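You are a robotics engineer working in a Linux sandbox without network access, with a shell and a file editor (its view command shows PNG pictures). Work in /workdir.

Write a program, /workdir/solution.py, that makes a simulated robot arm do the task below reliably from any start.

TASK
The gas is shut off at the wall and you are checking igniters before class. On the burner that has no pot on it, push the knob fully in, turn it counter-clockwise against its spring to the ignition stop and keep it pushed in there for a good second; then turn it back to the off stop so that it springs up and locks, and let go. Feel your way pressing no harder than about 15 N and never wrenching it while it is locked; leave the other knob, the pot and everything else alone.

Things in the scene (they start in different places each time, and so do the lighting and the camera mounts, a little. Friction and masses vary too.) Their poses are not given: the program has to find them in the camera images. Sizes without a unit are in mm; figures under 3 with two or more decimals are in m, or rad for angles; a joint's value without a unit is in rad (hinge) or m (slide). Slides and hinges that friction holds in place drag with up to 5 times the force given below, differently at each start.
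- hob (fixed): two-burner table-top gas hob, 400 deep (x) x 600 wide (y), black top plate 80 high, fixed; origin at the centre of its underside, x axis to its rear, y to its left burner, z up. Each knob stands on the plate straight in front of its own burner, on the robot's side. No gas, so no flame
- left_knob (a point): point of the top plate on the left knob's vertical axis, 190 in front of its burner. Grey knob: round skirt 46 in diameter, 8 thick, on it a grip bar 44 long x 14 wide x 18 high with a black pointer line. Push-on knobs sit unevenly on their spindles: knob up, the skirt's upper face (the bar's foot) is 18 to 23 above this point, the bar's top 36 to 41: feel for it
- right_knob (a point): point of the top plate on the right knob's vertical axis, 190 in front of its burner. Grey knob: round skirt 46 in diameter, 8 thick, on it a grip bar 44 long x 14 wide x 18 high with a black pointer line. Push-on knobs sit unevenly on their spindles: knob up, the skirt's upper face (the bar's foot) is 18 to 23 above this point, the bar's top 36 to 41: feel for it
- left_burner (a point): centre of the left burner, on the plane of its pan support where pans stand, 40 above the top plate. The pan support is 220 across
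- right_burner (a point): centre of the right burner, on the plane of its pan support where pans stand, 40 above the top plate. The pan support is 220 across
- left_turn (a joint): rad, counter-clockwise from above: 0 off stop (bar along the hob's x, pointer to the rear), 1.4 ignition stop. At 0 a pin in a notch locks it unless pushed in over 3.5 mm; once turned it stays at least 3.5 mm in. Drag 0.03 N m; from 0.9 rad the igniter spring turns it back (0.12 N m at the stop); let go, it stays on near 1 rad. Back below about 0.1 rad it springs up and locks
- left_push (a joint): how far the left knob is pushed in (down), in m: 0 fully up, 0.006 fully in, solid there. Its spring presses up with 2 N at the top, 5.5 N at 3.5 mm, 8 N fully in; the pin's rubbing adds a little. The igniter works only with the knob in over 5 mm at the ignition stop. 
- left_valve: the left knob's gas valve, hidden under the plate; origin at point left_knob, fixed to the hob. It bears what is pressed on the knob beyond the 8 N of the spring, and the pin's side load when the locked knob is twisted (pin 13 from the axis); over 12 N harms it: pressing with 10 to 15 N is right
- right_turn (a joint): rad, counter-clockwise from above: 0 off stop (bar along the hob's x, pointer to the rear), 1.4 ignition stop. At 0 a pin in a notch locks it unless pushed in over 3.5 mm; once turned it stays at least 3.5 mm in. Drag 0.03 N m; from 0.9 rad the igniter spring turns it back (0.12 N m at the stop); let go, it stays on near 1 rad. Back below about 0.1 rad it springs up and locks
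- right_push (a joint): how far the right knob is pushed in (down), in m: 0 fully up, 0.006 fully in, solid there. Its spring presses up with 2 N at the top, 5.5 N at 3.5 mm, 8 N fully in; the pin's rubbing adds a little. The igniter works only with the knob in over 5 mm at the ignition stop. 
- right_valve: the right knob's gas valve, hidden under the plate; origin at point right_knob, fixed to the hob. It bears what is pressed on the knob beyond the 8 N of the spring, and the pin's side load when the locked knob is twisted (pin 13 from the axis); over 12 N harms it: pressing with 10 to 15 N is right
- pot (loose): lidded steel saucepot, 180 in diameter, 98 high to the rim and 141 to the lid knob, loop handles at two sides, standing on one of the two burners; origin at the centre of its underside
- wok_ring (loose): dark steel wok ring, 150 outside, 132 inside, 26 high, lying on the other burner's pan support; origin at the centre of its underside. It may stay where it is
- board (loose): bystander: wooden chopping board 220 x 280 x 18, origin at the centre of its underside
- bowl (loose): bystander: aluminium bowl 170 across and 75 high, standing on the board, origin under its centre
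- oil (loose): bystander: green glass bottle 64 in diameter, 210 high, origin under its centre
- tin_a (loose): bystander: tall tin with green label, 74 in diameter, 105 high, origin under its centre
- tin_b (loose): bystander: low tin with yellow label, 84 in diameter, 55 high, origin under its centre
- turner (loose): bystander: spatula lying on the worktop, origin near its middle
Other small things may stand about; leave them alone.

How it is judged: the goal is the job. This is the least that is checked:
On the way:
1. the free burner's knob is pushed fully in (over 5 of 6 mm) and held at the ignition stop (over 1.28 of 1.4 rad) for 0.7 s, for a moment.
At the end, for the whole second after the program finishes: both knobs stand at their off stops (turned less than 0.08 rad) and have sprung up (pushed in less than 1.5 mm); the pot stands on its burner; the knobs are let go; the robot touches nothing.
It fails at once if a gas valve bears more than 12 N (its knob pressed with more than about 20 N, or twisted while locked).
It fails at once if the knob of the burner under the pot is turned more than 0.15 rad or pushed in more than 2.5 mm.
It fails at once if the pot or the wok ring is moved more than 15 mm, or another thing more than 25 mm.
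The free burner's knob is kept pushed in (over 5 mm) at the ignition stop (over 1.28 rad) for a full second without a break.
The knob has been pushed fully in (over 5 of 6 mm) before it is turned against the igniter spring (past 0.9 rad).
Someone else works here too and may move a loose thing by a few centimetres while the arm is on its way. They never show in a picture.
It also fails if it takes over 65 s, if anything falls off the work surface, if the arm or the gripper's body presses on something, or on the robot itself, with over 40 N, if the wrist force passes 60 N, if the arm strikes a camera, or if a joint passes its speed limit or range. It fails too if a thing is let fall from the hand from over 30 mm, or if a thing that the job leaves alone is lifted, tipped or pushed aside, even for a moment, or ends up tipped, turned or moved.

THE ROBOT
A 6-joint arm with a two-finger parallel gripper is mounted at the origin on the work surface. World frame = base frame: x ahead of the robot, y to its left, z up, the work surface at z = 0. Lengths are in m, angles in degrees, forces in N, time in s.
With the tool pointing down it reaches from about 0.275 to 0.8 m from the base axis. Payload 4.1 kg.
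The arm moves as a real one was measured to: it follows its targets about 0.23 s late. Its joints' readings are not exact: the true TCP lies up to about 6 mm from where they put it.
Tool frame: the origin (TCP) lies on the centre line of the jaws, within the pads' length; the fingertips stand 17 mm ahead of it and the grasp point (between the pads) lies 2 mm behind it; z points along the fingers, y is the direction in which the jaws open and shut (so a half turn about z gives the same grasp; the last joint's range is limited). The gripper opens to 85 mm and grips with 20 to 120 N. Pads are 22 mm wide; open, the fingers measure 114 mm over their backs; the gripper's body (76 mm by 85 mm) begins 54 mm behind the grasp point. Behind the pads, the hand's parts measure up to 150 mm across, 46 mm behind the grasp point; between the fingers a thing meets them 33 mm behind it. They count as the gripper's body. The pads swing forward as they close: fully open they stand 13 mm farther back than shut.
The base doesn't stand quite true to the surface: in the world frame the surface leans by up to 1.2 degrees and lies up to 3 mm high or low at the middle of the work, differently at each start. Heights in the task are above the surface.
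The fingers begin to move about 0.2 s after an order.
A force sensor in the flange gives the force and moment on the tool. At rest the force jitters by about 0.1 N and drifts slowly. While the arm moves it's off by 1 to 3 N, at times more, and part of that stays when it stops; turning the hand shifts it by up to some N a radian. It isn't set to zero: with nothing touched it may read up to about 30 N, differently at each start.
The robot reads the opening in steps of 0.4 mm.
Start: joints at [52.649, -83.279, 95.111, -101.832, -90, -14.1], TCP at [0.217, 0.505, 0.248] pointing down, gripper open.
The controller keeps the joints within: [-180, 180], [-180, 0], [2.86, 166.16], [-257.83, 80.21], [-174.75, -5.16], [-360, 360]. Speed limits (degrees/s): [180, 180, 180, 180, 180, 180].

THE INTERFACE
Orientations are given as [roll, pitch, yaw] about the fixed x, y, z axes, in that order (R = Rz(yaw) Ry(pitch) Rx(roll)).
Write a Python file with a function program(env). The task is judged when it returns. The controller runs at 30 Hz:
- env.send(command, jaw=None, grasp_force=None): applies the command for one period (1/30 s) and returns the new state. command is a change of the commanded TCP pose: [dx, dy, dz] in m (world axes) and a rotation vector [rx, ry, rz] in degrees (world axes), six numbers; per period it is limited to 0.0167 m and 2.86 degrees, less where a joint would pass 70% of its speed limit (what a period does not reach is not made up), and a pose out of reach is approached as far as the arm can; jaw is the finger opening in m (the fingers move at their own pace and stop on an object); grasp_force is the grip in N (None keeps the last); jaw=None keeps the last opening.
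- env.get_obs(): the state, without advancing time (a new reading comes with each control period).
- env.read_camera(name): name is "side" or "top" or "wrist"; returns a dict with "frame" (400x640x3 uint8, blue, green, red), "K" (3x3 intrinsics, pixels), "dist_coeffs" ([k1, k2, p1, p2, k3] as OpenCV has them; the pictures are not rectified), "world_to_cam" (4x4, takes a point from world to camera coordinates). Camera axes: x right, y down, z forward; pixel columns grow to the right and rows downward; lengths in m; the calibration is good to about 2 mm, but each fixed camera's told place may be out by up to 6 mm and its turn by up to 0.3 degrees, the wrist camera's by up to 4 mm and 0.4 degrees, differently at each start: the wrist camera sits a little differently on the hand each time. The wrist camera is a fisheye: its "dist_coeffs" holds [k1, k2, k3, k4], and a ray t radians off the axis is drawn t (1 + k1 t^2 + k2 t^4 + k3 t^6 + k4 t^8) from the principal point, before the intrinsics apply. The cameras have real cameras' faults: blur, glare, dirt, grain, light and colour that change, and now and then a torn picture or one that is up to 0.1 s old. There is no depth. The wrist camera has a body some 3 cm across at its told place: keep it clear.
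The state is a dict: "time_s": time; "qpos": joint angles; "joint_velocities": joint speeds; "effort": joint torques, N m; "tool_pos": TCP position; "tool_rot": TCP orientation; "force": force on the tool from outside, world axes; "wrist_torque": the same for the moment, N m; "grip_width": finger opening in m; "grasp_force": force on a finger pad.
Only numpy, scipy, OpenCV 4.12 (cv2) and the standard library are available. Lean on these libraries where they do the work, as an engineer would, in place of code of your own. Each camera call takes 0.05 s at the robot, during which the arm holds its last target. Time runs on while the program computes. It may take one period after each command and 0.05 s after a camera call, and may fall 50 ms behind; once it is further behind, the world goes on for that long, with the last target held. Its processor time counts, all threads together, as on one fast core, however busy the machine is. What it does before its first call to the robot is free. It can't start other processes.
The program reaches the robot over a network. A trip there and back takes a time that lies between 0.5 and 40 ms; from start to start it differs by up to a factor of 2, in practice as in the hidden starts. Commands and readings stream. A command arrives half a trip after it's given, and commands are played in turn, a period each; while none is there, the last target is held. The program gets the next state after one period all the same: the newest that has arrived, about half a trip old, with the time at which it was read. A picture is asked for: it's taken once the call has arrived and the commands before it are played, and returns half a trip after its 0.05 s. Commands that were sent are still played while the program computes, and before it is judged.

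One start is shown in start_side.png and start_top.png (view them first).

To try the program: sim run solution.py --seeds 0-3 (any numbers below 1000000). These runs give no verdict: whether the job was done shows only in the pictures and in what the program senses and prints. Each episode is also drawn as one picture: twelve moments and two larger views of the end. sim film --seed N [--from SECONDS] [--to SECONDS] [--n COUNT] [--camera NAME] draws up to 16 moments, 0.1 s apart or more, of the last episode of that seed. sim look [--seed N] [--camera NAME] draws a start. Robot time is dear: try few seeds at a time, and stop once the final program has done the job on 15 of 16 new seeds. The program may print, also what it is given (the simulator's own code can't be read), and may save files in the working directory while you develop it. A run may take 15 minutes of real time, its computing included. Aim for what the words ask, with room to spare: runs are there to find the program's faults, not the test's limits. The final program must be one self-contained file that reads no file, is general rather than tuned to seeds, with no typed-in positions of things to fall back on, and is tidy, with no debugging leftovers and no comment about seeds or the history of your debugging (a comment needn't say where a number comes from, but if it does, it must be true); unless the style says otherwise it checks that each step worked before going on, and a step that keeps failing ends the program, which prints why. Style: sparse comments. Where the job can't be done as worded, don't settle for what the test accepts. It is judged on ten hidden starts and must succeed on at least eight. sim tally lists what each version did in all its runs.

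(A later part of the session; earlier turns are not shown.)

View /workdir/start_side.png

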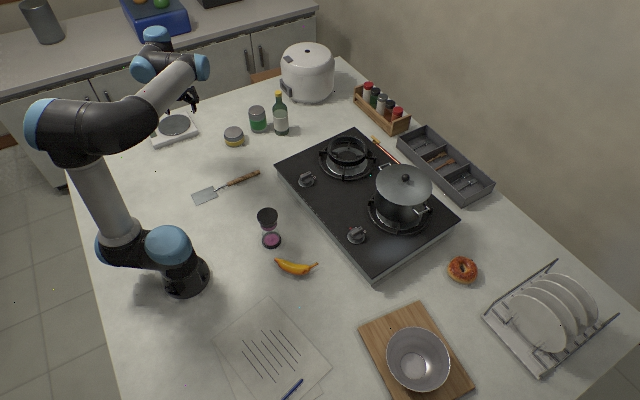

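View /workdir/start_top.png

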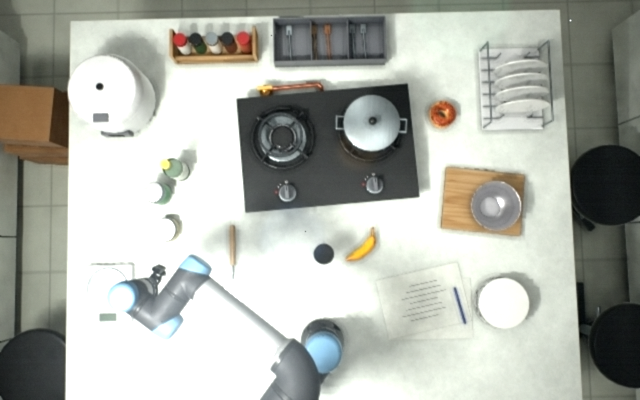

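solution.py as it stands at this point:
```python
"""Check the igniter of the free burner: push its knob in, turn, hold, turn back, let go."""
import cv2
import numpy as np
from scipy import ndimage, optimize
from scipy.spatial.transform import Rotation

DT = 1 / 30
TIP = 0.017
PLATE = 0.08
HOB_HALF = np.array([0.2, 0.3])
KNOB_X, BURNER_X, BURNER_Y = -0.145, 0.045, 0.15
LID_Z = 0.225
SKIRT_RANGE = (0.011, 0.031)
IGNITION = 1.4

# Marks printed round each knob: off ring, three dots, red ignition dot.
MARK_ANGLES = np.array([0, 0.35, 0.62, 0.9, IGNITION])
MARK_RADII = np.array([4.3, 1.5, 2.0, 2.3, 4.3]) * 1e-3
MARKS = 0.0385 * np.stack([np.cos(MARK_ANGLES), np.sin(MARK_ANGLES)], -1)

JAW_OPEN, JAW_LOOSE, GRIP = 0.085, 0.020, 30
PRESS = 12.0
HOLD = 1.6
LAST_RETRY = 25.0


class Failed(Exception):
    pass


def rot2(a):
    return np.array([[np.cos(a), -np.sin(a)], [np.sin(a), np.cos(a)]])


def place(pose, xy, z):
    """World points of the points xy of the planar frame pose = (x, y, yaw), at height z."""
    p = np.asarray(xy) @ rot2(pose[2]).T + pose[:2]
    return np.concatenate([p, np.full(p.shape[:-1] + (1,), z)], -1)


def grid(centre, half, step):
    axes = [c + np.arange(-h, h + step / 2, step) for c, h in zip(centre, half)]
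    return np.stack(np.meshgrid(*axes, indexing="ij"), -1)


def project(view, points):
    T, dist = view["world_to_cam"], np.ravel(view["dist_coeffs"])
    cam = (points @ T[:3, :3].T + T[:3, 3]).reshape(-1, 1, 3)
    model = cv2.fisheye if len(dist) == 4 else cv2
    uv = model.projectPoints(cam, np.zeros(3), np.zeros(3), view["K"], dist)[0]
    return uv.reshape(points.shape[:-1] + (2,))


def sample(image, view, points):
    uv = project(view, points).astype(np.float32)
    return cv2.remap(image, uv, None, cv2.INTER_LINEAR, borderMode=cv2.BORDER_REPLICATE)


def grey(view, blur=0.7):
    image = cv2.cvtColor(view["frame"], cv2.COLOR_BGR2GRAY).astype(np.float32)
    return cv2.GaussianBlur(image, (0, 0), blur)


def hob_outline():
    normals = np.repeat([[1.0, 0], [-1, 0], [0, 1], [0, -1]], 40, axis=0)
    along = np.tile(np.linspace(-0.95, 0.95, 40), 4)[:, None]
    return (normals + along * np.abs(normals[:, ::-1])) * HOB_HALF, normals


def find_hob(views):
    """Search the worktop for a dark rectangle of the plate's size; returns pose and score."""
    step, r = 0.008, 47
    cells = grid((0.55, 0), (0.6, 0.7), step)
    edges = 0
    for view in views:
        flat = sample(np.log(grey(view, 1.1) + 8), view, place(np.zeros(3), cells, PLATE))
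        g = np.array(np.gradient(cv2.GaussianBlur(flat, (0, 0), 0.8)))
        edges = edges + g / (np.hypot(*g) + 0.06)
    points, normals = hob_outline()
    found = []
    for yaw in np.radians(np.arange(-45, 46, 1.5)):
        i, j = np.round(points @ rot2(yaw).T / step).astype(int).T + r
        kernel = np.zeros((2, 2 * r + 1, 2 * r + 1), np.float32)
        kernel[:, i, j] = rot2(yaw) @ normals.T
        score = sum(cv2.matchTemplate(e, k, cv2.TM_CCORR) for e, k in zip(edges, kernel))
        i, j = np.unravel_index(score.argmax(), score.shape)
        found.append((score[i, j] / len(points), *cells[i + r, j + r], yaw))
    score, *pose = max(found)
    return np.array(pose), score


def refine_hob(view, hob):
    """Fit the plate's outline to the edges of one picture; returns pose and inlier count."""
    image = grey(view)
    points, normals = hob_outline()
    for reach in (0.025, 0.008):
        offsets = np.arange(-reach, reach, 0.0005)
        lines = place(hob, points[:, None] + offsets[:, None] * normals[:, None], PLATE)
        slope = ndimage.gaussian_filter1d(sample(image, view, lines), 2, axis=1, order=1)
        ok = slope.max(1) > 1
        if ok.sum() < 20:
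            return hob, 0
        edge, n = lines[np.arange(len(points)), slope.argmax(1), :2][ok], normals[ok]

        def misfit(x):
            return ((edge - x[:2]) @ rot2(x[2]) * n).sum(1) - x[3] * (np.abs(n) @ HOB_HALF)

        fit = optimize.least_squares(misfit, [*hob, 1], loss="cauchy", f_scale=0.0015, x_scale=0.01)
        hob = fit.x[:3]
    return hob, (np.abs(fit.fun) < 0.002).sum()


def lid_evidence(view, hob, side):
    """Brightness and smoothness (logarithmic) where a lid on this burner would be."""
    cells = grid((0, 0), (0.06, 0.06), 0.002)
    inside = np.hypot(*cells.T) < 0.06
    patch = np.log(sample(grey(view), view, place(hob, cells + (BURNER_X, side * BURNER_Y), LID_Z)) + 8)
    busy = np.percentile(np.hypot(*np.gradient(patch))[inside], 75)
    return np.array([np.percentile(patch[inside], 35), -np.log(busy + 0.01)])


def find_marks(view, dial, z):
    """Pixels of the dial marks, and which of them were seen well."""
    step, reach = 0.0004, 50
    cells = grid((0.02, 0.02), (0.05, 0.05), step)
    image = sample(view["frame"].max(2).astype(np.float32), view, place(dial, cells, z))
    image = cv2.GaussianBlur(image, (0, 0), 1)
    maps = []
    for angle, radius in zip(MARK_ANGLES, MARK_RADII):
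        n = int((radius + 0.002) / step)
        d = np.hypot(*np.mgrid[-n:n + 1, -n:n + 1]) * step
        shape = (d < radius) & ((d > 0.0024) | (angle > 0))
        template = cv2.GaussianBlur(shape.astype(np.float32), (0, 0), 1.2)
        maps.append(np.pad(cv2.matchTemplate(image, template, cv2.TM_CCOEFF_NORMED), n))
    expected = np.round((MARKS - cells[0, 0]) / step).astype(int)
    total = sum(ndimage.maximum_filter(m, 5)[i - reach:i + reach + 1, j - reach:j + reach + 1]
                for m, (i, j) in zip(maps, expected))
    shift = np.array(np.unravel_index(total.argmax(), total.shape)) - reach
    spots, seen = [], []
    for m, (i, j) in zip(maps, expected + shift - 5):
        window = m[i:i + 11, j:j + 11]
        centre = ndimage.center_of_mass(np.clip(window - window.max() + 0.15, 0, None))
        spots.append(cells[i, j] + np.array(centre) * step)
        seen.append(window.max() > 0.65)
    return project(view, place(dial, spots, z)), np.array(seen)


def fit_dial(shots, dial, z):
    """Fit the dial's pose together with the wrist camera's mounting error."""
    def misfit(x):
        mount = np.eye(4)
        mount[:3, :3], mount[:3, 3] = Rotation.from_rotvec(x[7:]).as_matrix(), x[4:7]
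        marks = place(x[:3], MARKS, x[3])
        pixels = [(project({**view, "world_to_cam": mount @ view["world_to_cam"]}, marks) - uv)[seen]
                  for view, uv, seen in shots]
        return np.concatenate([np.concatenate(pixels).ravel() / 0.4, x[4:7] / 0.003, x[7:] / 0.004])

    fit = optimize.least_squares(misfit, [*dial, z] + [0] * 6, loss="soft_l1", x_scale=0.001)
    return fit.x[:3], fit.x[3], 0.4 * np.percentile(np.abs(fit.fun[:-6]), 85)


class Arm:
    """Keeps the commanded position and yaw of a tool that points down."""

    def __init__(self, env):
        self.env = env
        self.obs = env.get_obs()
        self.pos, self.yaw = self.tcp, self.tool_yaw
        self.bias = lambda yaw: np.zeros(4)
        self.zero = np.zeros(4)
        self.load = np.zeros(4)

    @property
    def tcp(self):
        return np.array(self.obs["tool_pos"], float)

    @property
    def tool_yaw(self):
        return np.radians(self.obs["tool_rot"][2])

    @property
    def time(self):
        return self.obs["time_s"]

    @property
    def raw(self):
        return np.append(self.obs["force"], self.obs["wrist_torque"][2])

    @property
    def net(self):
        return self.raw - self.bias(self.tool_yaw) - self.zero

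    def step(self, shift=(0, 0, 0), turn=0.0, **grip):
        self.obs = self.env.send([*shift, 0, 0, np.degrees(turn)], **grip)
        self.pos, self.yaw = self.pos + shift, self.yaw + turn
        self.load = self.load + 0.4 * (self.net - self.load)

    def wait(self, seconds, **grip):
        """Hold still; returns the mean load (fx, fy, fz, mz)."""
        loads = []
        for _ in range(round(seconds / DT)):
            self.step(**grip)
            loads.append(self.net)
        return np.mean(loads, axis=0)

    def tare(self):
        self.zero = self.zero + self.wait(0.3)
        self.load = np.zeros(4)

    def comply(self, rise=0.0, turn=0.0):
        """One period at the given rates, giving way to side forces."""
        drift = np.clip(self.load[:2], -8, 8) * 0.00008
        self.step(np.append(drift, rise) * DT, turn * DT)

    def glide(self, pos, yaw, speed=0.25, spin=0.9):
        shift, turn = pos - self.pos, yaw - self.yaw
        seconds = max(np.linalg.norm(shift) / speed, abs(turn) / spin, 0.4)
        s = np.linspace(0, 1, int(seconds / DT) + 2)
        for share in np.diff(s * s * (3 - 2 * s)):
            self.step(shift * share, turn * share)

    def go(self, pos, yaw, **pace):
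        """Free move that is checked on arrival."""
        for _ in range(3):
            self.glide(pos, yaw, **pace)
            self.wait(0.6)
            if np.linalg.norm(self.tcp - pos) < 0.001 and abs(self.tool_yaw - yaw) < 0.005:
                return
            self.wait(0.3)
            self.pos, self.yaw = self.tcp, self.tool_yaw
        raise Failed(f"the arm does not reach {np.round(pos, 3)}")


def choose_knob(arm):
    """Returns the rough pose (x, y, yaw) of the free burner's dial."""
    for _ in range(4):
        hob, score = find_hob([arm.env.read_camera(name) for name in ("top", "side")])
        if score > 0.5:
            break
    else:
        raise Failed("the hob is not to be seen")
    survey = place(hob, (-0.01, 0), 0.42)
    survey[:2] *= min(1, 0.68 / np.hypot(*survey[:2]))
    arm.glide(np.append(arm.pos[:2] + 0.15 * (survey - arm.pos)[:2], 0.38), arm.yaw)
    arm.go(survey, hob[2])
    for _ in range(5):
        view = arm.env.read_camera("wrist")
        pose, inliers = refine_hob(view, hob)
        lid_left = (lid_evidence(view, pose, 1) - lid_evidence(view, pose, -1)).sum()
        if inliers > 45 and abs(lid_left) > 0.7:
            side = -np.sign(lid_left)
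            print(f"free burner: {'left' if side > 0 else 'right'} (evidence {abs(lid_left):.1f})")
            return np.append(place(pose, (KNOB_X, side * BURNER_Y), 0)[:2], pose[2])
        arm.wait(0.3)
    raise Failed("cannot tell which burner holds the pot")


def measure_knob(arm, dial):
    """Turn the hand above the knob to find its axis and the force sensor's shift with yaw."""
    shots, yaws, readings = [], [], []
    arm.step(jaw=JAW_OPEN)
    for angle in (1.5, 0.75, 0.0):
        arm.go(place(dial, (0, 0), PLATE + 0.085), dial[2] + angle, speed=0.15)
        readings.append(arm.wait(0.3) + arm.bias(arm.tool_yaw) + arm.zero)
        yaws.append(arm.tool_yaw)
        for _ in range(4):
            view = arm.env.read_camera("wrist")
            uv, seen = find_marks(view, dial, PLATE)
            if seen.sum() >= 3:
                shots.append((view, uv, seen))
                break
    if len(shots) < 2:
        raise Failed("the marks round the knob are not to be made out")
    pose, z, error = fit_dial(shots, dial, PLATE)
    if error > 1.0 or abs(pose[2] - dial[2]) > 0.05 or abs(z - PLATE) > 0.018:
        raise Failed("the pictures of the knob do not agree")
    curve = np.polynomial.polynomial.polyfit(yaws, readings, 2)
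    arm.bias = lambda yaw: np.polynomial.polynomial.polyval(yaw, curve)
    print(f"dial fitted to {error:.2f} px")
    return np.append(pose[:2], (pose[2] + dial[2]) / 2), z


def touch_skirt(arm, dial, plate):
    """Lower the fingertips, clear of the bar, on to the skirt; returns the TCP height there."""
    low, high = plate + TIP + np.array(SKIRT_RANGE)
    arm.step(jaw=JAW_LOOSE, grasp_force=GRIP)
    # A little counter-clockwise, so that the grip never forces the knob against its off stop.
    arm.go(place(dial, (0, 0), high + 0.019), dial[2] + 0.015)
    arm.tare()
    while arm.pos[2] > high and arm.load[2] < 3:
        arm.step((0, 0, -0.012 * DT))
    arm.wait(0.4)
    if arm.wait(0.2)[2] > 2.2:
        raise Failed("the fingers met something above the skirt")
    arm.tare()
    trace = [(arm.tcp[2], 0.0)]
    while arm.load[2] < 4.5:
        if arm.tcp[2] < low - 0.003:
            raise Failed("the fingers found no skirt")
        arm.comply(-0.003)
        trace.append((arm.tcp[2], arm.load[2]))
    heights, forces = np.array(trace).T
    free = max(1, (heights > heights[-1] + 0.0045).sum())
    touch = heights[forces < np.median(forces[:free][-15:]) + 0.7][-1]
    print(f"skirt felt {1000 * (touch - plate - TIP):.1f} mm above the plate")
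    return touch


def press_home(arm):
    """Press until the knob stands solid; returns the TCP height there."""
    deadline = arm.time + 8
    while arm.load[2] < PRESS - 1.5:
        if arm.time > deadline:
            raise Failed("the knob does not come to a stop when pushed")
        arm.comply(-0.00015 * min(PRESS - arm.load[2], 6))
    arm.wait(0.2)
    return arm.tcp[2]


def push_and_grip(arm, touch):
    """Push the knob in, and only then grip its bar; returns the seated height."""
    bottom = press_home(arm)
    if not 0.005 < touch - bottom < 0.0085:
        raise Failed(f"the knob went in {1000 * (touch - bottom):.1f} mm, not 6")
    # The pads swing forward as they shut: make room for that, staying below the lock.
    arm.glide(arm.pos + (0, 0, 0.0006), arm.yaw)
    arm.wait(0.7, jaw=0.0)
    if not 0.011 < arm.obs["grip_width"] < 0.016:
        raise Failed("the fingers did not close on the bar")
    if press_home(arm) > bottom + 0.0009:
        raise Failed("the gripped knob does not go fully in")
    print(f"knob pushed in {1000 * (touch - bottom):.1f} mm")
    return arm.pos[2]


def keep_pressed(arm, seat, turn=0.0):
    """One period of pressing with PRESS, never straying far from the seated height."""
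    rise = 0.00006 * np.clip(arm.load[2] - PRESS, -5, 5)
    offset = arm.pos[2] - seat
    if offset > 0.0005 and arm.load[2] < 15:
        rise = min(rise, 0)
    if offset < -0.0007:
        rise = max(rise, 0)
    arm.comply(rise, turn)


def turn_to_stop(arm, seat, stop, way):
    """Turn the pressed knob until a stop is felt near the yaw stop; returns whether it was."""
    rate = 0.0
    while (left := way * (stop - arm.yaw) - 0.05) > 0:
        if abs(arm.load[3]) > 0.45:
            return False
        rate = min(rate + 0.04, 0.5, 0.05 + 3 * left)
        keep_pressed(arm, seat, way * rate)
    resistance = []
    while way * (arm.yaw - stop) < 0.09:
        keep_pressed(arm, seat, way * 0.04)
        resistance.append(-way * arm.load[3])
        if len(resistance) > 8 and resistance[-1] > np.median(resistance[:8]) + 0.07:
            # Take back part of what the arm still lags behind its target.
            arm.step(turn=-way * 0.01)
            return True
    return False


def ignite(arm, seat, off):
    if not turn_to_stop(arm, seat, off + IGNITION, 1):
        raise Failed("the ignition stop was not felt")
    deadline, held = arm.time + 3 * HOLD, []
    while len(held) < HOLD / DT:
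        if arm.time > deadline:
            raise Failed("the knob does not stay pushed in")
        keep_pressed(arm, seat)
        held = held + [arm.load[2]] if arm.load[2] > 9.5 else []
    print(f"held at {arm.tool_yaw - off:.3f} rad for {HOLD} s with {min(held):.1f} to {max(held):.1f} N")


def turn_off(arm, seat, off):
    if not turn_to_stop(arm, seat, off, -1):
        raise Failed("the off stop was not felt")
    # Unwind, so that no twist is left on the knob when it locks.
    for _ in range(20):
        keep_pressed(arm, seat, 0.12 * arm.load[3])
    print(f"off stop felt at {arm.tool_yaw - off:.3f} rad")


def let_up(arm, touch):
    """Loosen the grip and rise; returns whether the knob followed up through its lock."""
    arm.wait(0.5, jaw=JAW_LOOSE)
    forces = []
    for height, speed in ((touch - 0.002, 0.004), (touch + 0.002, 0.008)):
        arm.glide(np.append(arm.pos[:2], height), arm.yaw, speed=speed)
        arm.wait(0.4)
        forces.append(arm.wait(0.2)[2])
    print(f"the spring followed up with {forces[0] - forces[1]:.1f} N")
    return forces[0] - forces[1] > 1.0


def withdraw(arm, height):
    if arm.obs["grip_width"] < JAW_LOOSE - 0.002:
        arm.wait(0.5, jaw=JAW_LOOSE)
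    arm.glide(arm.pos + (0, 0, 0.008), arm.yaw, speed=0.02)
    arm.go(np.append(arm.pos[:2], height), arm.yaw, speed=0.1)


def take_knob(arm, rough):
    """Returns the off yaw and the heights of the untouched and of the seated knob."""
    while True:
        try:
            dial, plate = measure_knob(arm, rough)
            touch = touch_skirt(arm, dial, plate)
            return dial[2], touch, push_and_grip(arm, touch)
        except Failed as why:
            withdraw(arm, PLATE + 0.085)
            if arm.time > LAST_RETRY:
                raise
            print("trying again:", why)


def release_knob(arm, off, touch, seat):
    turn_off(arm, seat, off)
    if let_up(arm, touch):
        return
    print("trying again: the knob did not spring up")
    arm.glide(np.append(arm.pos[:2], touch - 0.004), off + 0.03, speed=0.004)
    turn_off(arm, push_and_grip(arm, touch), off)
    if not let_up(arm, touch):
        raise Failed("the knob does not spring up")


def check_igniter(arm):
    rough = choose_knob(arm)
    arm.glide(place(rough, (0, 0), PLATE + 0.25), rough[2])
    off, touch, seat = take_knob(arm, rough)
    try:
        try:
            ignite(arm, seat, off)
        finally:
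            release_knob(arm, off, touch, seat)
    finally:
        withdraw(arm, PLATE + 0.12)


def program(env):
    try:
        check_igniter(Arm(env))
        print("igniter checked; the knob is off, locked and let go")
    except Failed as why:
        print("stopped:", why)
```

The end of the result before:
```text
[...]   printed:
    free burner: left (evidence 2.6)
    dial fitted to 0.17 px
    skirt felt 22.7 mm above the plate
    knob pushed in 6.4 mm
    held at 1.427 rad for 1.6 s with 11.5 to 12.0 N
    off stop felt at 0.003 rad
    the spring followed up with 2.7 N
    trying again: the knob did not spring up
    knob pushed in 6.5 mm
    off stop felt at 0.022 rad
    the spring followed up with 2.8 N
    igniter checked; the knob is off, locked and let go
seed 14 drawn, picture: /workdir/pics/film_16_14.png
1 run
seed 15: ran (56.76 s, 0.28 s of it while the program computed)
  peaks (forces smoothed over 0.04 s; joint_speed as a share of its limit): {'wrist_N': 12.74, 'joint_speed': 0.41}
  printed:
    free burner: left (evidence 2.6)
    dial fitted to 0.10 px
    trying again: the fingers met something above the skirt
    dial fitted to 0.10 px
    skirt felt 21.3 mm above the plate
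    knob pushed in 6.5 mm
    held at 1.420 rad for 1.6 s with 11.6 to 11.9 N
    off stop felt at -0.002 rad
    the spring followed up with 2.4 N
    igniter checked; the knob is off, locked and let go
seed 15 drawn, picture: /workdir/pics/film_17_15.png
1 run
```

```bash
cd /workdir; sed -i 's/off + 0.03, speed/off + 0.015, speed/; s/LAST_RETRY = 25.0/LAST_RETRY = 24.0/' solution.py; sed -n '150,420p' solution.py; sim run solution.py --seeds 5100-5107
```

```text
    def misfit(x):
        mount = np.eye(4)
        mount[:3, :3], mount[:3, 3] = Rotation.from_rotvec(x[7:]).as_matrix(), x[4:7]
        marks = place(x[:3], MARKS, x[3])
        pixels = [(project({**view, "world_to_cam": mount @ view["world_to_cam"]}, marks) - uv)[seen]
                  for view, uv, seen in shots]
        return np.concatenate([np.concatenate(pixels).ravel() / 0.4, x[4:7] / 0.003, x[7:] / 0.004])

    fit = optimize.least_squares(misfit, [*dial, z] + [0] * 6, loss="soft_l1", x_scale=0.001)
    return fit.x[:3], fit.x[3], 0.4 * np.percentile(np.abs(fit.fun[:-6]), 85)


class Arm:
    """Keeps the commanded position and yaw of a tool that points down."""

    def __init__(self, env):
        self.env = env
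        self.obs = env.get_obs()
        self.pos, self.yaw = self.tcp, self.tool_yaw
        self.bias = lambda yaw: np.zeros(4)
        self.zero = np.zeros(4)
        self.load = np.zeros(4)

    @property
    def tcp(self):
        return np.array(self.obs["tool_pos"], float)

    @property
    def tool_yaw(self):
        return np.radians(self.obs["tool_rot"][2])

    @property
    def time(self):
        return self.obs["time_s"]

    @property
    def raw(self):
        return np.append(self.obs["force"], self.obs["wrist_torque"][2])

    @property
    def net(self):
        return self.raw - self.bias(self.tool_yaw) - self.zero

    def step(self, shift=(0, 0, 0), turn=0.0, **grip):
        self.obs = self.env.send([*shift, 0, 0, np.degrees(turn)], **grip)
        self.pos, self.yaw = self.pos + shift, self.yaw + turn
        self.load = self.load + 0.4 * (self.net - self.load)

    def wait(self, seconds, **grip):
        """Hold still; returns the mean load (fx, fy, fz, mz)."""
        loads = []
        for _ in range(round(seconds / DT)):
            self.step(**grip)
            loads.append(self.net)
        return np.mean(loads, axis=0)

    def tare(self):
        self.zero = self.zero + self.wait(0.3)
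        self.load = np.zeros(4)

    def comply(self, rise=0.0, turn=0.0):
        """One period at the given rates, giving way to side forces."""
        drift = np.clip(self.load[:2], -8, 8) * 0.00008
        self.step(np.append(drift, rise) * DT, turn * DT)

    def glide(self, pos, yaw, speed=0.25, spin=0.9):
        shift, turn = pos - self.pos, yaw - self.yaw
        seconds = max(np.linalg.norm(shift) / speed, abs(turn) / spin, 0.4)
        s = np.linspace(0, 1, int(seconds / DT) + 2)
        for share in np.diff(s * s * (3 - 2 * s)):
            self.step(shift * share, turn * share)

    def go(self, pos, yaw, **pace):
        """Free move that is checked on arrival."""
        for _ in range(3):
            self.glide(pos, yaw, **pace)
            self.wait(0.6)
            if np.linalg.norm(self.tcp - pos) < 0.001 and abs(self.tool_yaw - yaw) < 0.005:
                return
            self.wait(0.3)
            self.pos, self.yaw = self.tcp, self.tool_yaw
        raise Failed(f"the arm does not reach {np.round(pos, 3)}")


def choose_knob(arm):
    """Returns the rough pose (x, y, yaw) of the free burner's dial."""
    for _ in range(4):
        hob, score = find_hob([arm.env.read_camera(name) for name in ("top", "side")])
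        if score > 0.5:
            break
    else:
        raise Failed("the hob is not to be seen")
    survey = place(hob, (-0.01, 0), 0.42)
    survey[:2] *= min(1, 0.68 / np.hypot(*survey[:2]))
    arm.glide(np.append(arm.pos[:2] + 0.15 * (survey - arm.pos)[:2], 0.38), arm.yaw)
    arm.go(survey, hob[2])
    for _ in range(5):
        view = arm.env.read_camera("wrist")
        pose, inliers = refine_hob(view, hob)
        lid_left = (lid_evidence(view, pose, 1) - lid_evidence(view, pose, -1)).sum()
        if inliers > 45 and abs(lid_left) > 0.7:
            side = -np.sign(lid_left)
            print(f"free burner: {'left' if side > 0 else 'right'} (evidence {abs(lid_left):.1f})")
            return np.append(place(pose, (KNOB_X, side * BURNER_Y), 0)[:2], pose[2])
        arm.wait(0.3)
    raise Failed("cannot tell which burner holds the pot")


def measure_knob(arm, dial):
    """Turn the hand above the knob to find its axis and the force sensor's shift with yaw."""
    shots, yaws, readings = [], [], []
    arm.step(jaw=JAW_OPEN)
    for angle in (1.5, 0.75, 0.0):
        arm.go(place(dial, (0, 0), PLATE + 0.085), dial[2] + angle, speed=0.15)
        readings.append(arm.wait(0.3) + arm.bias(arm.tool_yaw) + arm.zero)
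        yaws.append(arm.tool_yaw)
        for _ in range(4):
            view = arm.env.read_camera("wrist")
            uv, seen = find_marks(view, dial, PLATE)
            if seen.sum() >= 3:
                shots.append((view, uv, seen))
                break
    if len(shots) < 2:
        raise Failed("the marks round the knob are not to be made out")
    pose, z, error = fit_dial(shots, dial, PLATE)
    if error > 1.0 or abs(pose[2] - dial[2]) > 0.05 or abs(z - PLATE) > 0.018:
        raise Failed("the pictures of the knob do not agree")
    curve = np.polynomial.polynomial.polyfit(yaws, readings, 2)
    arm.bias = lambda yaw: np.polynomial.polynomial.polyval(yaw, curve)
    print(f"dial fitted to {error:.2f} px")
    return np.append(pose[:2], (pose[2] + dial[2]) / 2), z


def touch_skirt(arm, dial, plate):
    """Lower the fingertips, clear of the bar, on to the skirt; returns the TCP height there."""
    low, high = plate + TIP + np.array(SKIRT_RANGE)
    arm.step(jaw=JAW_LOOSE, grasp_force=GRIP)
    # A little counter-clockwise, so that the grip never forces the knob against its off stop.
    arm.go(place(dial, (0, 0), high + 0.019), dial[2] + 0.015)
    arm.tare()
    while arm.pos[2] > high and arm.load[2] < 3:
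        arm.step((0, 0, -0.012 * DT))
    arm.wait(0.4)
    if arm.wait(0.2)[2] > 2.2:
        raise Failed("the fingers met something above the skirt")
    arm.tare()
    trace = [(arm.tcp[2], 0.0)]
    while arm.load[2] < 4.5:
        if arm.tcp[2] < low - 0.003:
            raise Failed("the fingers found no skirt")
        arm.comply(-0.003)
        trace.append((arm.tcp[2], arm.load[2]))
    heights, forces = np.array(trace).T
    free = max(1, (heights > heights[-1] + 0.0045).sum())
    touch = heights[forces < np.median(forces[:free][-15:]) + 0.7][-1]
    print(f"skirt felt {1000 * (touch - plate - TIP):.1f} mm above the plate")
    return touch


def press_home(arm):
    """Press until the knob stands solid; returns the TCP height there."""
    deadline = arm.time + 8
    while arm.load[2] < PRESS - 1.5:
        if arm.time > deadline:
            raise Failed("the knob does not come to a stop when pushed")
        arm.comply(-0.00015 * min(PRESS - arm.load[2], 6))
    arm.wait(0.2)
    return arm.tcp[2]


def push_and_grip(arm, touch):
    """Push the knob in, and only then grip its bar; returns the seated height."""
    bottom = press_home(arm)
    if not 0.005 < touch - bottom < 0.0085:
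        raise Failed(f"the knob went in {1000 * (touch - bottom):.1f} mm, not 6")
    # The pads swing forward as they shut: make room for that, staying below the lock.
    arm.glide(arm.pos + (0, 0, 0.0006), arm.yaw)
    arm.wait(0.7, jaw=0.0)
    if not 0.011 < arm.obs["grip_width"] < 0.016:
        raise Failed("the fingers did not close on the bar")
    if press_home(arm) > bottom + 0.0009:
        raise Failed("the gripped knob does not go fully in")
    print(f"knob pushed in {1000 * (touch - bottom):.1f} mm")
    return arm.pos[2]


def keep_pressed(arm, seat, turn=0.0):
    """One period of pressing with PRESS, never straying far from the seated height."""
    rise = 0.00006 * np.clip(arm.load[2] - PRESS, -5, 5)
    offset = arm.pos[2] - seat
    if offset > 0.0005 and arm.load[2] < 15:
        rise = min(rise, 0)
    if offset < -0.0007:
        rise = max(rise, 0)
    arm.comply(rise, turn)


def turn_to_stop(arm, seat, stop, way):
    """Turn the pressed knob until a stop is felt near the yaw stop; returns whether it was."""
    rate = 0.0
    while (left := way * (stop - arm.yaw) - 0.05) > 0:
        if abs(arm.load[3]) > 0.45:
            return False
        rate = min(rate + 0.04, 0.5, 0.05 + 3 * left)
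        keep_pressed(arm, seat, way * rate)
    resistance = []
    while way * (arm.yaw - stop) < 0.09:
        keep_pressed(arm, seat, way * 0.04)
        resistance.append(-way * arm.load[3])
        if len(resistance) > 8 and resistance[-1] > np.median(resistance[:8]) + 0.07:
            # Take back part of what the arm still lags behind its target.
            arm.step(turn=-way * 0.01)
            return True
    return False


def ignite(arm, seat, off):
    if not turn_to_stop(arm, seat, off + IGNITION, 1):
        raise Failed("the ignition stop was not felt")
    deadline, held = arm.time + 3 * HOLD, []
    while len(held) < HOLD / DT:
        if arm.time > deadline:
            raise Failed("the knob does not stay pushed in")
        keep_pressed(arm, seat)
        held = held + [arm.load[2]] if arm.load[2] > 9.5 else []
    print(f"held at {arm.tool_yaw - off:.3f} rad for {HOLD} s with {min(held):.1f} to {max(held):.1f} N")


def turn_off(arm, seat, off):
    if not turn_to_stop(arm, seat, off, -1):
        raise Failed("the off stop was not felt")
    # Unwind, so that no twist is left on the knob when it locks.
    for _ in range(20):
        keep_pressed(arm, seat, 0.12 * arm.load[3])
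    print(f"off stop felt at {arm.tool_yaw - off:.3f} rad")


def let_up(arm, touch):
    """Loosen the grip and rise; returns whether the knob followed up through its lock."""
    arm.wait(0.5, jaw=JAW_LOOSE)
    forces = []
    for height, speed in ((touch - 0.002, 0.004), (touch + 0.002, 0.008)):
        arm.glide(np.append(arm.pos[:2], height), arm.yaw, speed=speed)
        arm.wait(0.4)
        forces.append(arm.wait(0.2)[2])
    print(f"the spring followed up with {forces[0] - forces[1]:.1f} N")
    return forces[0] - forces[1] > 1.0


def withdraw(arm, height):
    if arm.obs["grip_width"] < JAW_LOOSE - 0.002:
        arm.wait(0.5, jaw=JAW_LOOSE)
    arm.glide(arm.pos + (0, 0, 0.008), arm.yaw, speed=0.02)
    arm.go(np.append(arm.pos[:2], height), arm.yaw, speed=0.1)


def take_knob(arm, rough):
    """Returns the off yaw and the heights of the untouched and of the seated knob."""
    while True:
        try:
            dial, plate = measure_knob(arm, rough)
            touch = touch_skirt(arm, dial, plate)
            return dial[2], touch, push_and_grip(arm, touch)
        except Failed as why:
            withdraw(arm, PLATE + 0.085)
            if arm.time > LAST_RETRY:
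                raise
            print("trying again:", why)


def release_knob(arm, off, touch, seat):
seed 5100: ran (46.61 s, 0.34 s of it while the program computed)
  peaks (forces smoothed over 0.04 s; joint_speed as a share of its limit): {'wrist_N': 12.14, 'joint_speed': 0.41}
  printed:
    free burner: left (evidence 2.0)
    dial fitted to 0.28 px
    skirt felt 16.7 mm above the plate
    knob pushed in 6.4 mm
    held at 1.427 rad for 1.6 s with 11.1 to 11.7 N
    off stop felt at 0.007 rad
    the spring followed up with 2.5 N
    igniter checked; the knob is off, locked and let go
seed 5101: ran (45.02 s, 0.36 s of it while the program computed)
  peaks (forces smoothed over 0.04 s; joint_speed as a share of its limit): {'wrist_N': 12.48, 'joint_speed': 0.41}
  printed:
    free burner: right (evidence 2.7)
    dial fitted to 0.07 px
    skirt felt 18.7 mm above the plate
    knob pushed in 6.3 mm
    held at 1.422 rad for 1.6 s with 11.4 to 11.8 N
    off stop felt at 0.002 rad
    the spring followed up with 2.3 N
    igniter checked; the knob is off, locked and let go
seed 5102: ran (44.03 s, 0.33 s of it while the program computed)
  peaks (forces smoothed over 0.04 s; joint_speed as a share of its limit): {'wrist_N': 12.77, 'joint_speed': 0.41}
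  printed:
    free burner: right (evidence 1.8)
    dial fitted to 0.23 px
    skirt felt 24.4 mm above the plate
    knob pushed in 6.5 mm
    held at 1.424 rad for 1.6 s with 11.3 to 11.8 N
    off stop felt at 0.005 rad
    the spring followed up with 2.4 N
    igniter checked; the knob is off, locked and let go
seed 5103: ran (44.72 s, 0.29 s of it while the program computed)
  peaks (forces smoothed over 0.04 s; joint_speed as a share of its limit): {'wrist_N': 12.77, 'joint_speed': 0.41}
  printed:
    free burner: right (evidence 1.8)
    dial fitted to 0.09 px
    skirt felt 21.2 mm above the plate
    knob pushed in 6.5 mm
    held at 1.427 rad for 1.6 s with 11.5 to 11.9 N
    off stop felt at 0.002 rad
    the spring followed up with 2.3 N
    igniter checked; the knob is off, locked and let go
seed 5104: ran (45.23 s, 0.27 s of it while the program computed)
  peaks (forces smoothed over 0.04 s; joint_speed as a share of its limit): {'wrist_N': 12.18, 'joint_speed': 0.41}
  printed:
    free burner: right (evidence 1.8)
    dial fitted to 0.17 px
    skirt felt 20.8 mm above the plate
    knob pushed in 6.5 mm
    held at 1.420 rad for 1.6 s with 11.9 to 12.2 N
    off stop felt at -0.006 rad
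    the spring followed up with 2.2 N
    igniter checked; the knob is off, locked and let go
seed 5105: ran (45.9 s, 0.4 s of it while the program computed)
  peaks (forces smoothed over 0.04 s; joint_speed as a share of its limit): {'wrist_N': 12.11, 'joint_speed': 0.41}
  printed:
    free burner: right (evidence 2.0)
    dial fitted to 0.05 px
    skirt felt 21.8 mm above the plate
    knob pushed in 6.3 mm
    held at 1.420 rad for 1.6 s with 11.4 to 11.7 N
    off stop felt at 0.002 rad
    the spring followed up with 2.1 N
    igniter checked; the knob is off, locked and let go
seed 5106: ran (46.18 s, 0.41 s of it while the program computed)
  peaks (forces smoothed over 0.04 s; joint_speed as a share of its limit): {'wrist_N': 12.35, 'joint_speed': 0.41}
  printed:
    free burner: right (evidence 2.6)
    dial fitted to 0.05 px
    skirt felt 19.0 mm above the plate
    knob pushed in 6.3 mm
    held at 1.421 rad for 1.6 s with 11.8 to 12.1 N
    off stop felt at -0.001 rad
    the spring followed up with 2.2 N
    igniter checked; the knob is off, locked and let go
seed 5107: ran (44.58 s, 0.54 s of it while the program computed)
  peaks (forces smoothed over 0.04 s; joint_speed as a share of its limit): {'wrist_N': 12.46, 'joint_speed': 0.41}
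  printed:
    free burner: right (evidence 2.8)
    dial fitted to 0.11 px
    skirt felt 21.9 mm above the plate
    knob pushed in 6.4 mm
    held at 1.423 rad for 1.6 s with 11.6 to 12.0 N
    off stop felt at 0.002 rad
    the spring followed up with 2.6 N
    igniter checked; the knob is off, locked and let go
seed 5100 drawn, picture: /workdir/pics/film_25_5100.png
seed 5101 drawn, picture: /workdir/pics/film_25_5101.png
seed 5102 drawn, picture: /workdir/pics/film_25_5102.png
seed 5103 drawn, picture: /workdir/pics/film_25_5103.png
seed 5104 drawn, picture: /workdir/pics/film_25_5104.png
seed 5105 drawn, picture: /workdir/pics/film_25_5105.png
seed 5106 drawn, picture: /workdir/pics/film_25_5106.png
seed 5107 drawn, picture: /workdir/pics/film_25_5107.png
8 run
```

```bash
cd /workdir; sim run solution.py --seeds 5108-5115 | grep -v drawn; sim tally; python3 -c "
import cv2,numpy as np,glob
t=[]
for s in range(5100,5116):
    im=cv2.imread(glob.glob(f'pics/film_*_{s}.png')[0])[675:]
    a=np.hstack([im[130:330,200:400],cv2.resize(im[40:320,720:1040],(280,200))]); cv2.putText(a,str(s),(3,15),0,.5,(0,255,255)); t.append(a)
cv2.imwrite('d/m.png',np.vstack([np.hstack(t[i:i+4]) for i in range(0,16,4)]))"
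```

View /workdir/d/m.png

```text
seed 5108: ran (45.53 s, 0.25 s of it while the program computed)
  peaks (forces smoothed over 0.04 s; joint_speed as a share of its limit): {'wrist_N': 12.59, 'joint_speed': 0.41}
  printed:
    free burner: right (evidence 2.0)
    dial fitted to 0.18 px
    skirt felt 19.4 mm above the plate
    knob pushed in 6.5 mm
    held at 1.426 rad for 1.6 s with 11.1 to 11.4 N
    off stop felt at 0.001 rad
    the spring followed up with 2.6 N
    igniter checked; the knob is off, locked and let go
seed 5109: ran (44.28 s, 0.51 s of it while the program computed)
  peaks (forces smoothed over 0.04 s; joint_speed as a share of its limit): {'wrist_N': 12.06, 'joint_speed': 0.41}
  printed:
    free burner: left (evidence 1.6)
    dial fitted to 0.16 px
    skirt felt 23.0 mm above the plate
    knob pushed in 6.4 mm
    held at 1.424 rad for 1.6 s with 11.6 to 11.9 N
    off stop felt at -0.000 rad
    the spring followed up with 2.8 N
    igniter checked; the knob is off, locked and let go
seed 5110: ran (45.73 s, 0.31 s of it while the program computed)
  peaks (forces smoothed over 0.04 s; joint_speed as a share of its limit): {'wrist_N': 13.42, 'joint_speed': 0.41}
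  printed:
    free burner: right (evidence 1.8)
    dial fitted to 0.12 px
    skirt felt 19.7 mm above the plate
    knob pushed in 6.5 mm
    held at 1.420 rad for 1.6 s with 11.3 to 11.6 N
    off stop felt at 0.002 rad
    the spring followed up with 2.9 N
    igniter checked; the knob is off, locked and let go
seed 5111: ran (44.73 s, 0.23 s of it while the program computed)
  peaks (forces smoothed over 0.04 s; joint_speed as a share of its limit): {'wrist_N': 15.18, 'joint_speed': 0.41}
  printed:
    free burner: right (evidence 2.3)
    dial fitted to 0.15 px
    skirt felt 21.1 mm above the plate
    knob pushed in 6.5 mm
    held at 1.424 rad for 1.6 s with 11.8 to 12.0 N
    off stop felt at 0.005 rad
    the spring followed up with 2.4 N
    igniter checked; the knob is off, locked and let go
seed 5112: ran (45.23 s, 0.22 s of it while the program computed)
  peaks (forces smoothed over 0.04 s; joint_speed as a share of its limit): {'wrist_N': 12.18, 'joint_speed': 0.41}
  printed:
    free burner: left (evidence 2.7)
    dial fitted to 0.29 px
    skirt felt 19.9 mm above the plate
    knob pushed in 6.5 mm
    held at 1.424 rad for 1.6 s with 11.8 to 12.2 N
    off stop felt at 0.001 rad
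    the spring followed up with 2.9 N
    igniter checked; the knob is off, locked and let go
seed 5113: ran (44.64 s, 0.19 s of it while the program computed)
  peaks (forces smoothed over 0.04 s; joint_speed as a share of its limit): {'wrist_N': 12.75, 'joint_speed': 0.41}
  printed:
    free burner: left (evidence 2.6)
    dial fitted to 0.09 px
    skirt felt 22.5 mm above the plate
    knob pushed in 6.5 mm
    held at 1.408 rad for 1.6 s with 11.4 to 11.7 N
    off stop felt at -0.009 rad
    the spring followed up with 2.3 N
    igniter checked; the knob is off, locked and let go
seed 5114: ran (44.08 s, 0.81 s of it while the program computed)
  peaks (forces smoothed over 0.04 s; joint_speed as a share of its limit): {'wrist_N': 12.24, 'joint_speed': 0.41}
  printed:
    free burner: left (evidence 2.3)
    dial fitted to 0.10 px
    skirt felt 24.6 mm above the plate
    knob pushed in 6.4 mm
    held at 1.420 rad for 1.6 s with 11.8 to 12.1 N
    off stop felt at 0.001 rad
    the spring followed up with 2.1 N
    igniter checked; the knob is off, locked and let go
seed 5115: ran (45.41 s, 0.5 s of it while the program computed)
  peaks (forces smoothed over 0.04 s; joint_speed as a share of its limit): {'wrist_N': 12.38, 'joint_speed': 0.41}
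  printed:
    free burner: left (evidence 2.2)
    dial fitted to 0.21 px
    skirt felt 21.7 mm above the plate
    knob pushed in 6.5 mm
    held at 1.427 rad for 1.6 s with 11.4 to 11.8 N
    off stop felt at 0.008 rad
    the spring followed up with 2.4 N
    igniter checked; the knob is off, locked and let go
8 run
version 1, grab.py: 1 runs, on seeds 0; peak wrist force 0 N, highest fall 0 mm, largest shift of a thing to be left alone 0 mm
version 2, grab.py: 4 runs, on seeds 1,8-9,11; peak wrist force 1 N, highest fall 0 mm, largest shift of a thing to be left alone 0 mm
version 3, grab.py: 3 runs, on seeds 0-2; peak wrist force 1 N, highest fall 0 mm, largest shift of a thing to be left alone 0 mm
version 4, dev.py: 1 runs, on seeds 0; peak wrist force 15 N, highest fall 0 mm, largest shift of a thing to be left alone 0 mm
version 5, dev.py: 2 runs, on seeds 8-9; peak wrist force 12 N, highest fall 0 mm, largest shift of a thing to be left alone 0 mm
version 6, dev.py: 4 runs, on seeds 10-13; peak wrist force 13 N, highest fall 0 mm, largest shift of a thing to be left alone 0 mm
version 7, inj.py: 1 runs, on seeds 14; peak wrist force 12 N, highest fall 0 mm, largest shift of a thing to be left alone 0 mm
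version 8, inj2.py: 1 runs, on seeds 15; peak wrist force 13 N, highest fall 0 mm, largest shift of a thing to be left alone 0 mm
version 9, solution.py as it stands: 16 runs, on seeds 5100-5115; peak wrist force 15 N, highest fall 0 mm, largest shift of a thing to be left alone 0 mm
```

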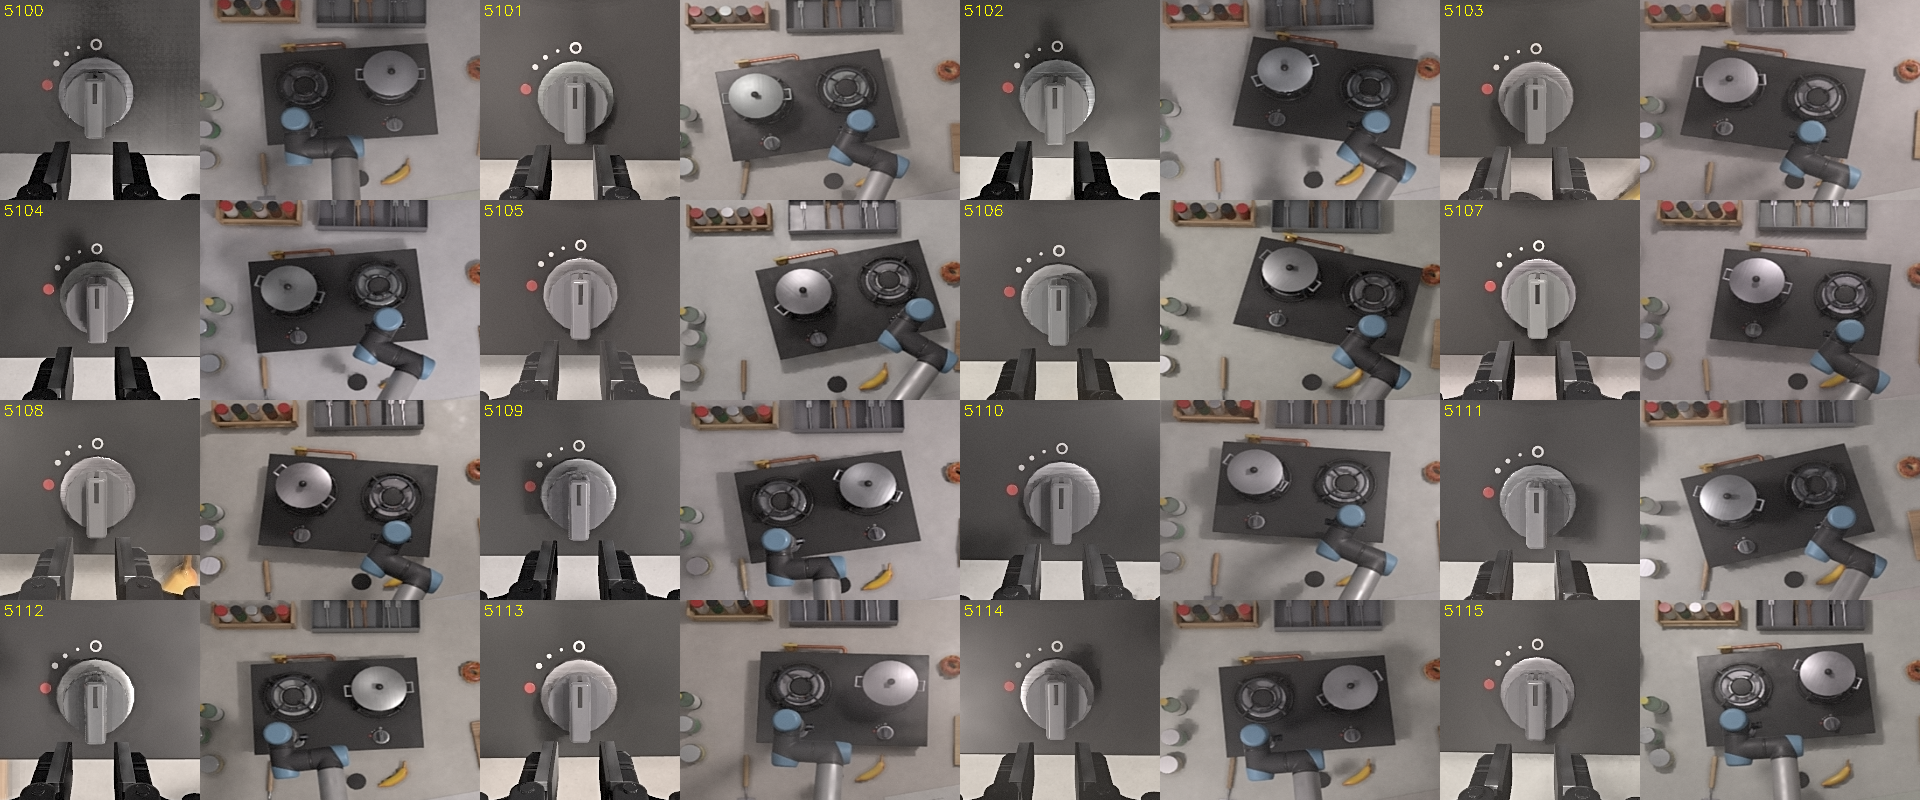

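```bash
cd /workdir; sim film --seed 5111 --from 23 --to 41 --n 12 --camera wrist | tee /tmp/o; cp $(grep -o '/workdir/pics/[^ ]*png' /tmp/o | tail -1) /tmp/hold.png; rm -rf d __pycache__ dev.py inj.py inj2.py grab.py vis.py t[1-4].py plot.py wrap.txt; ls
```

View /tmp/hold.png

```text
picture: /workdir/pics/part_0_5111.png
pics
solution.py
start_side.png
start_top.png
```

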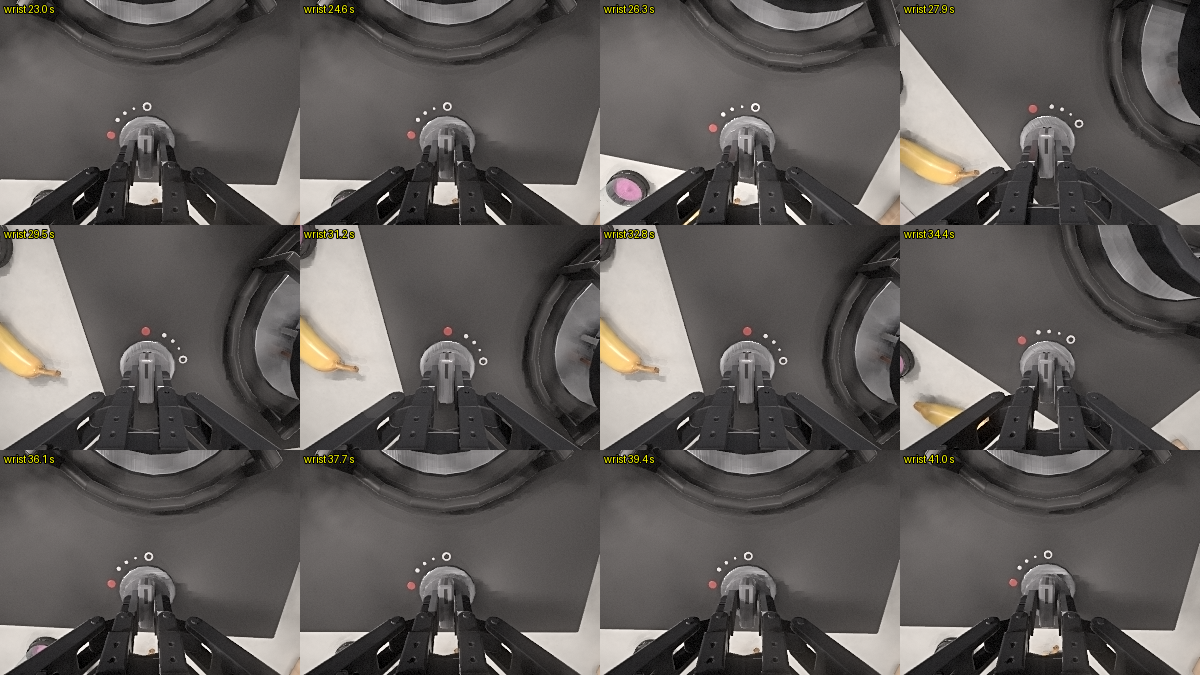

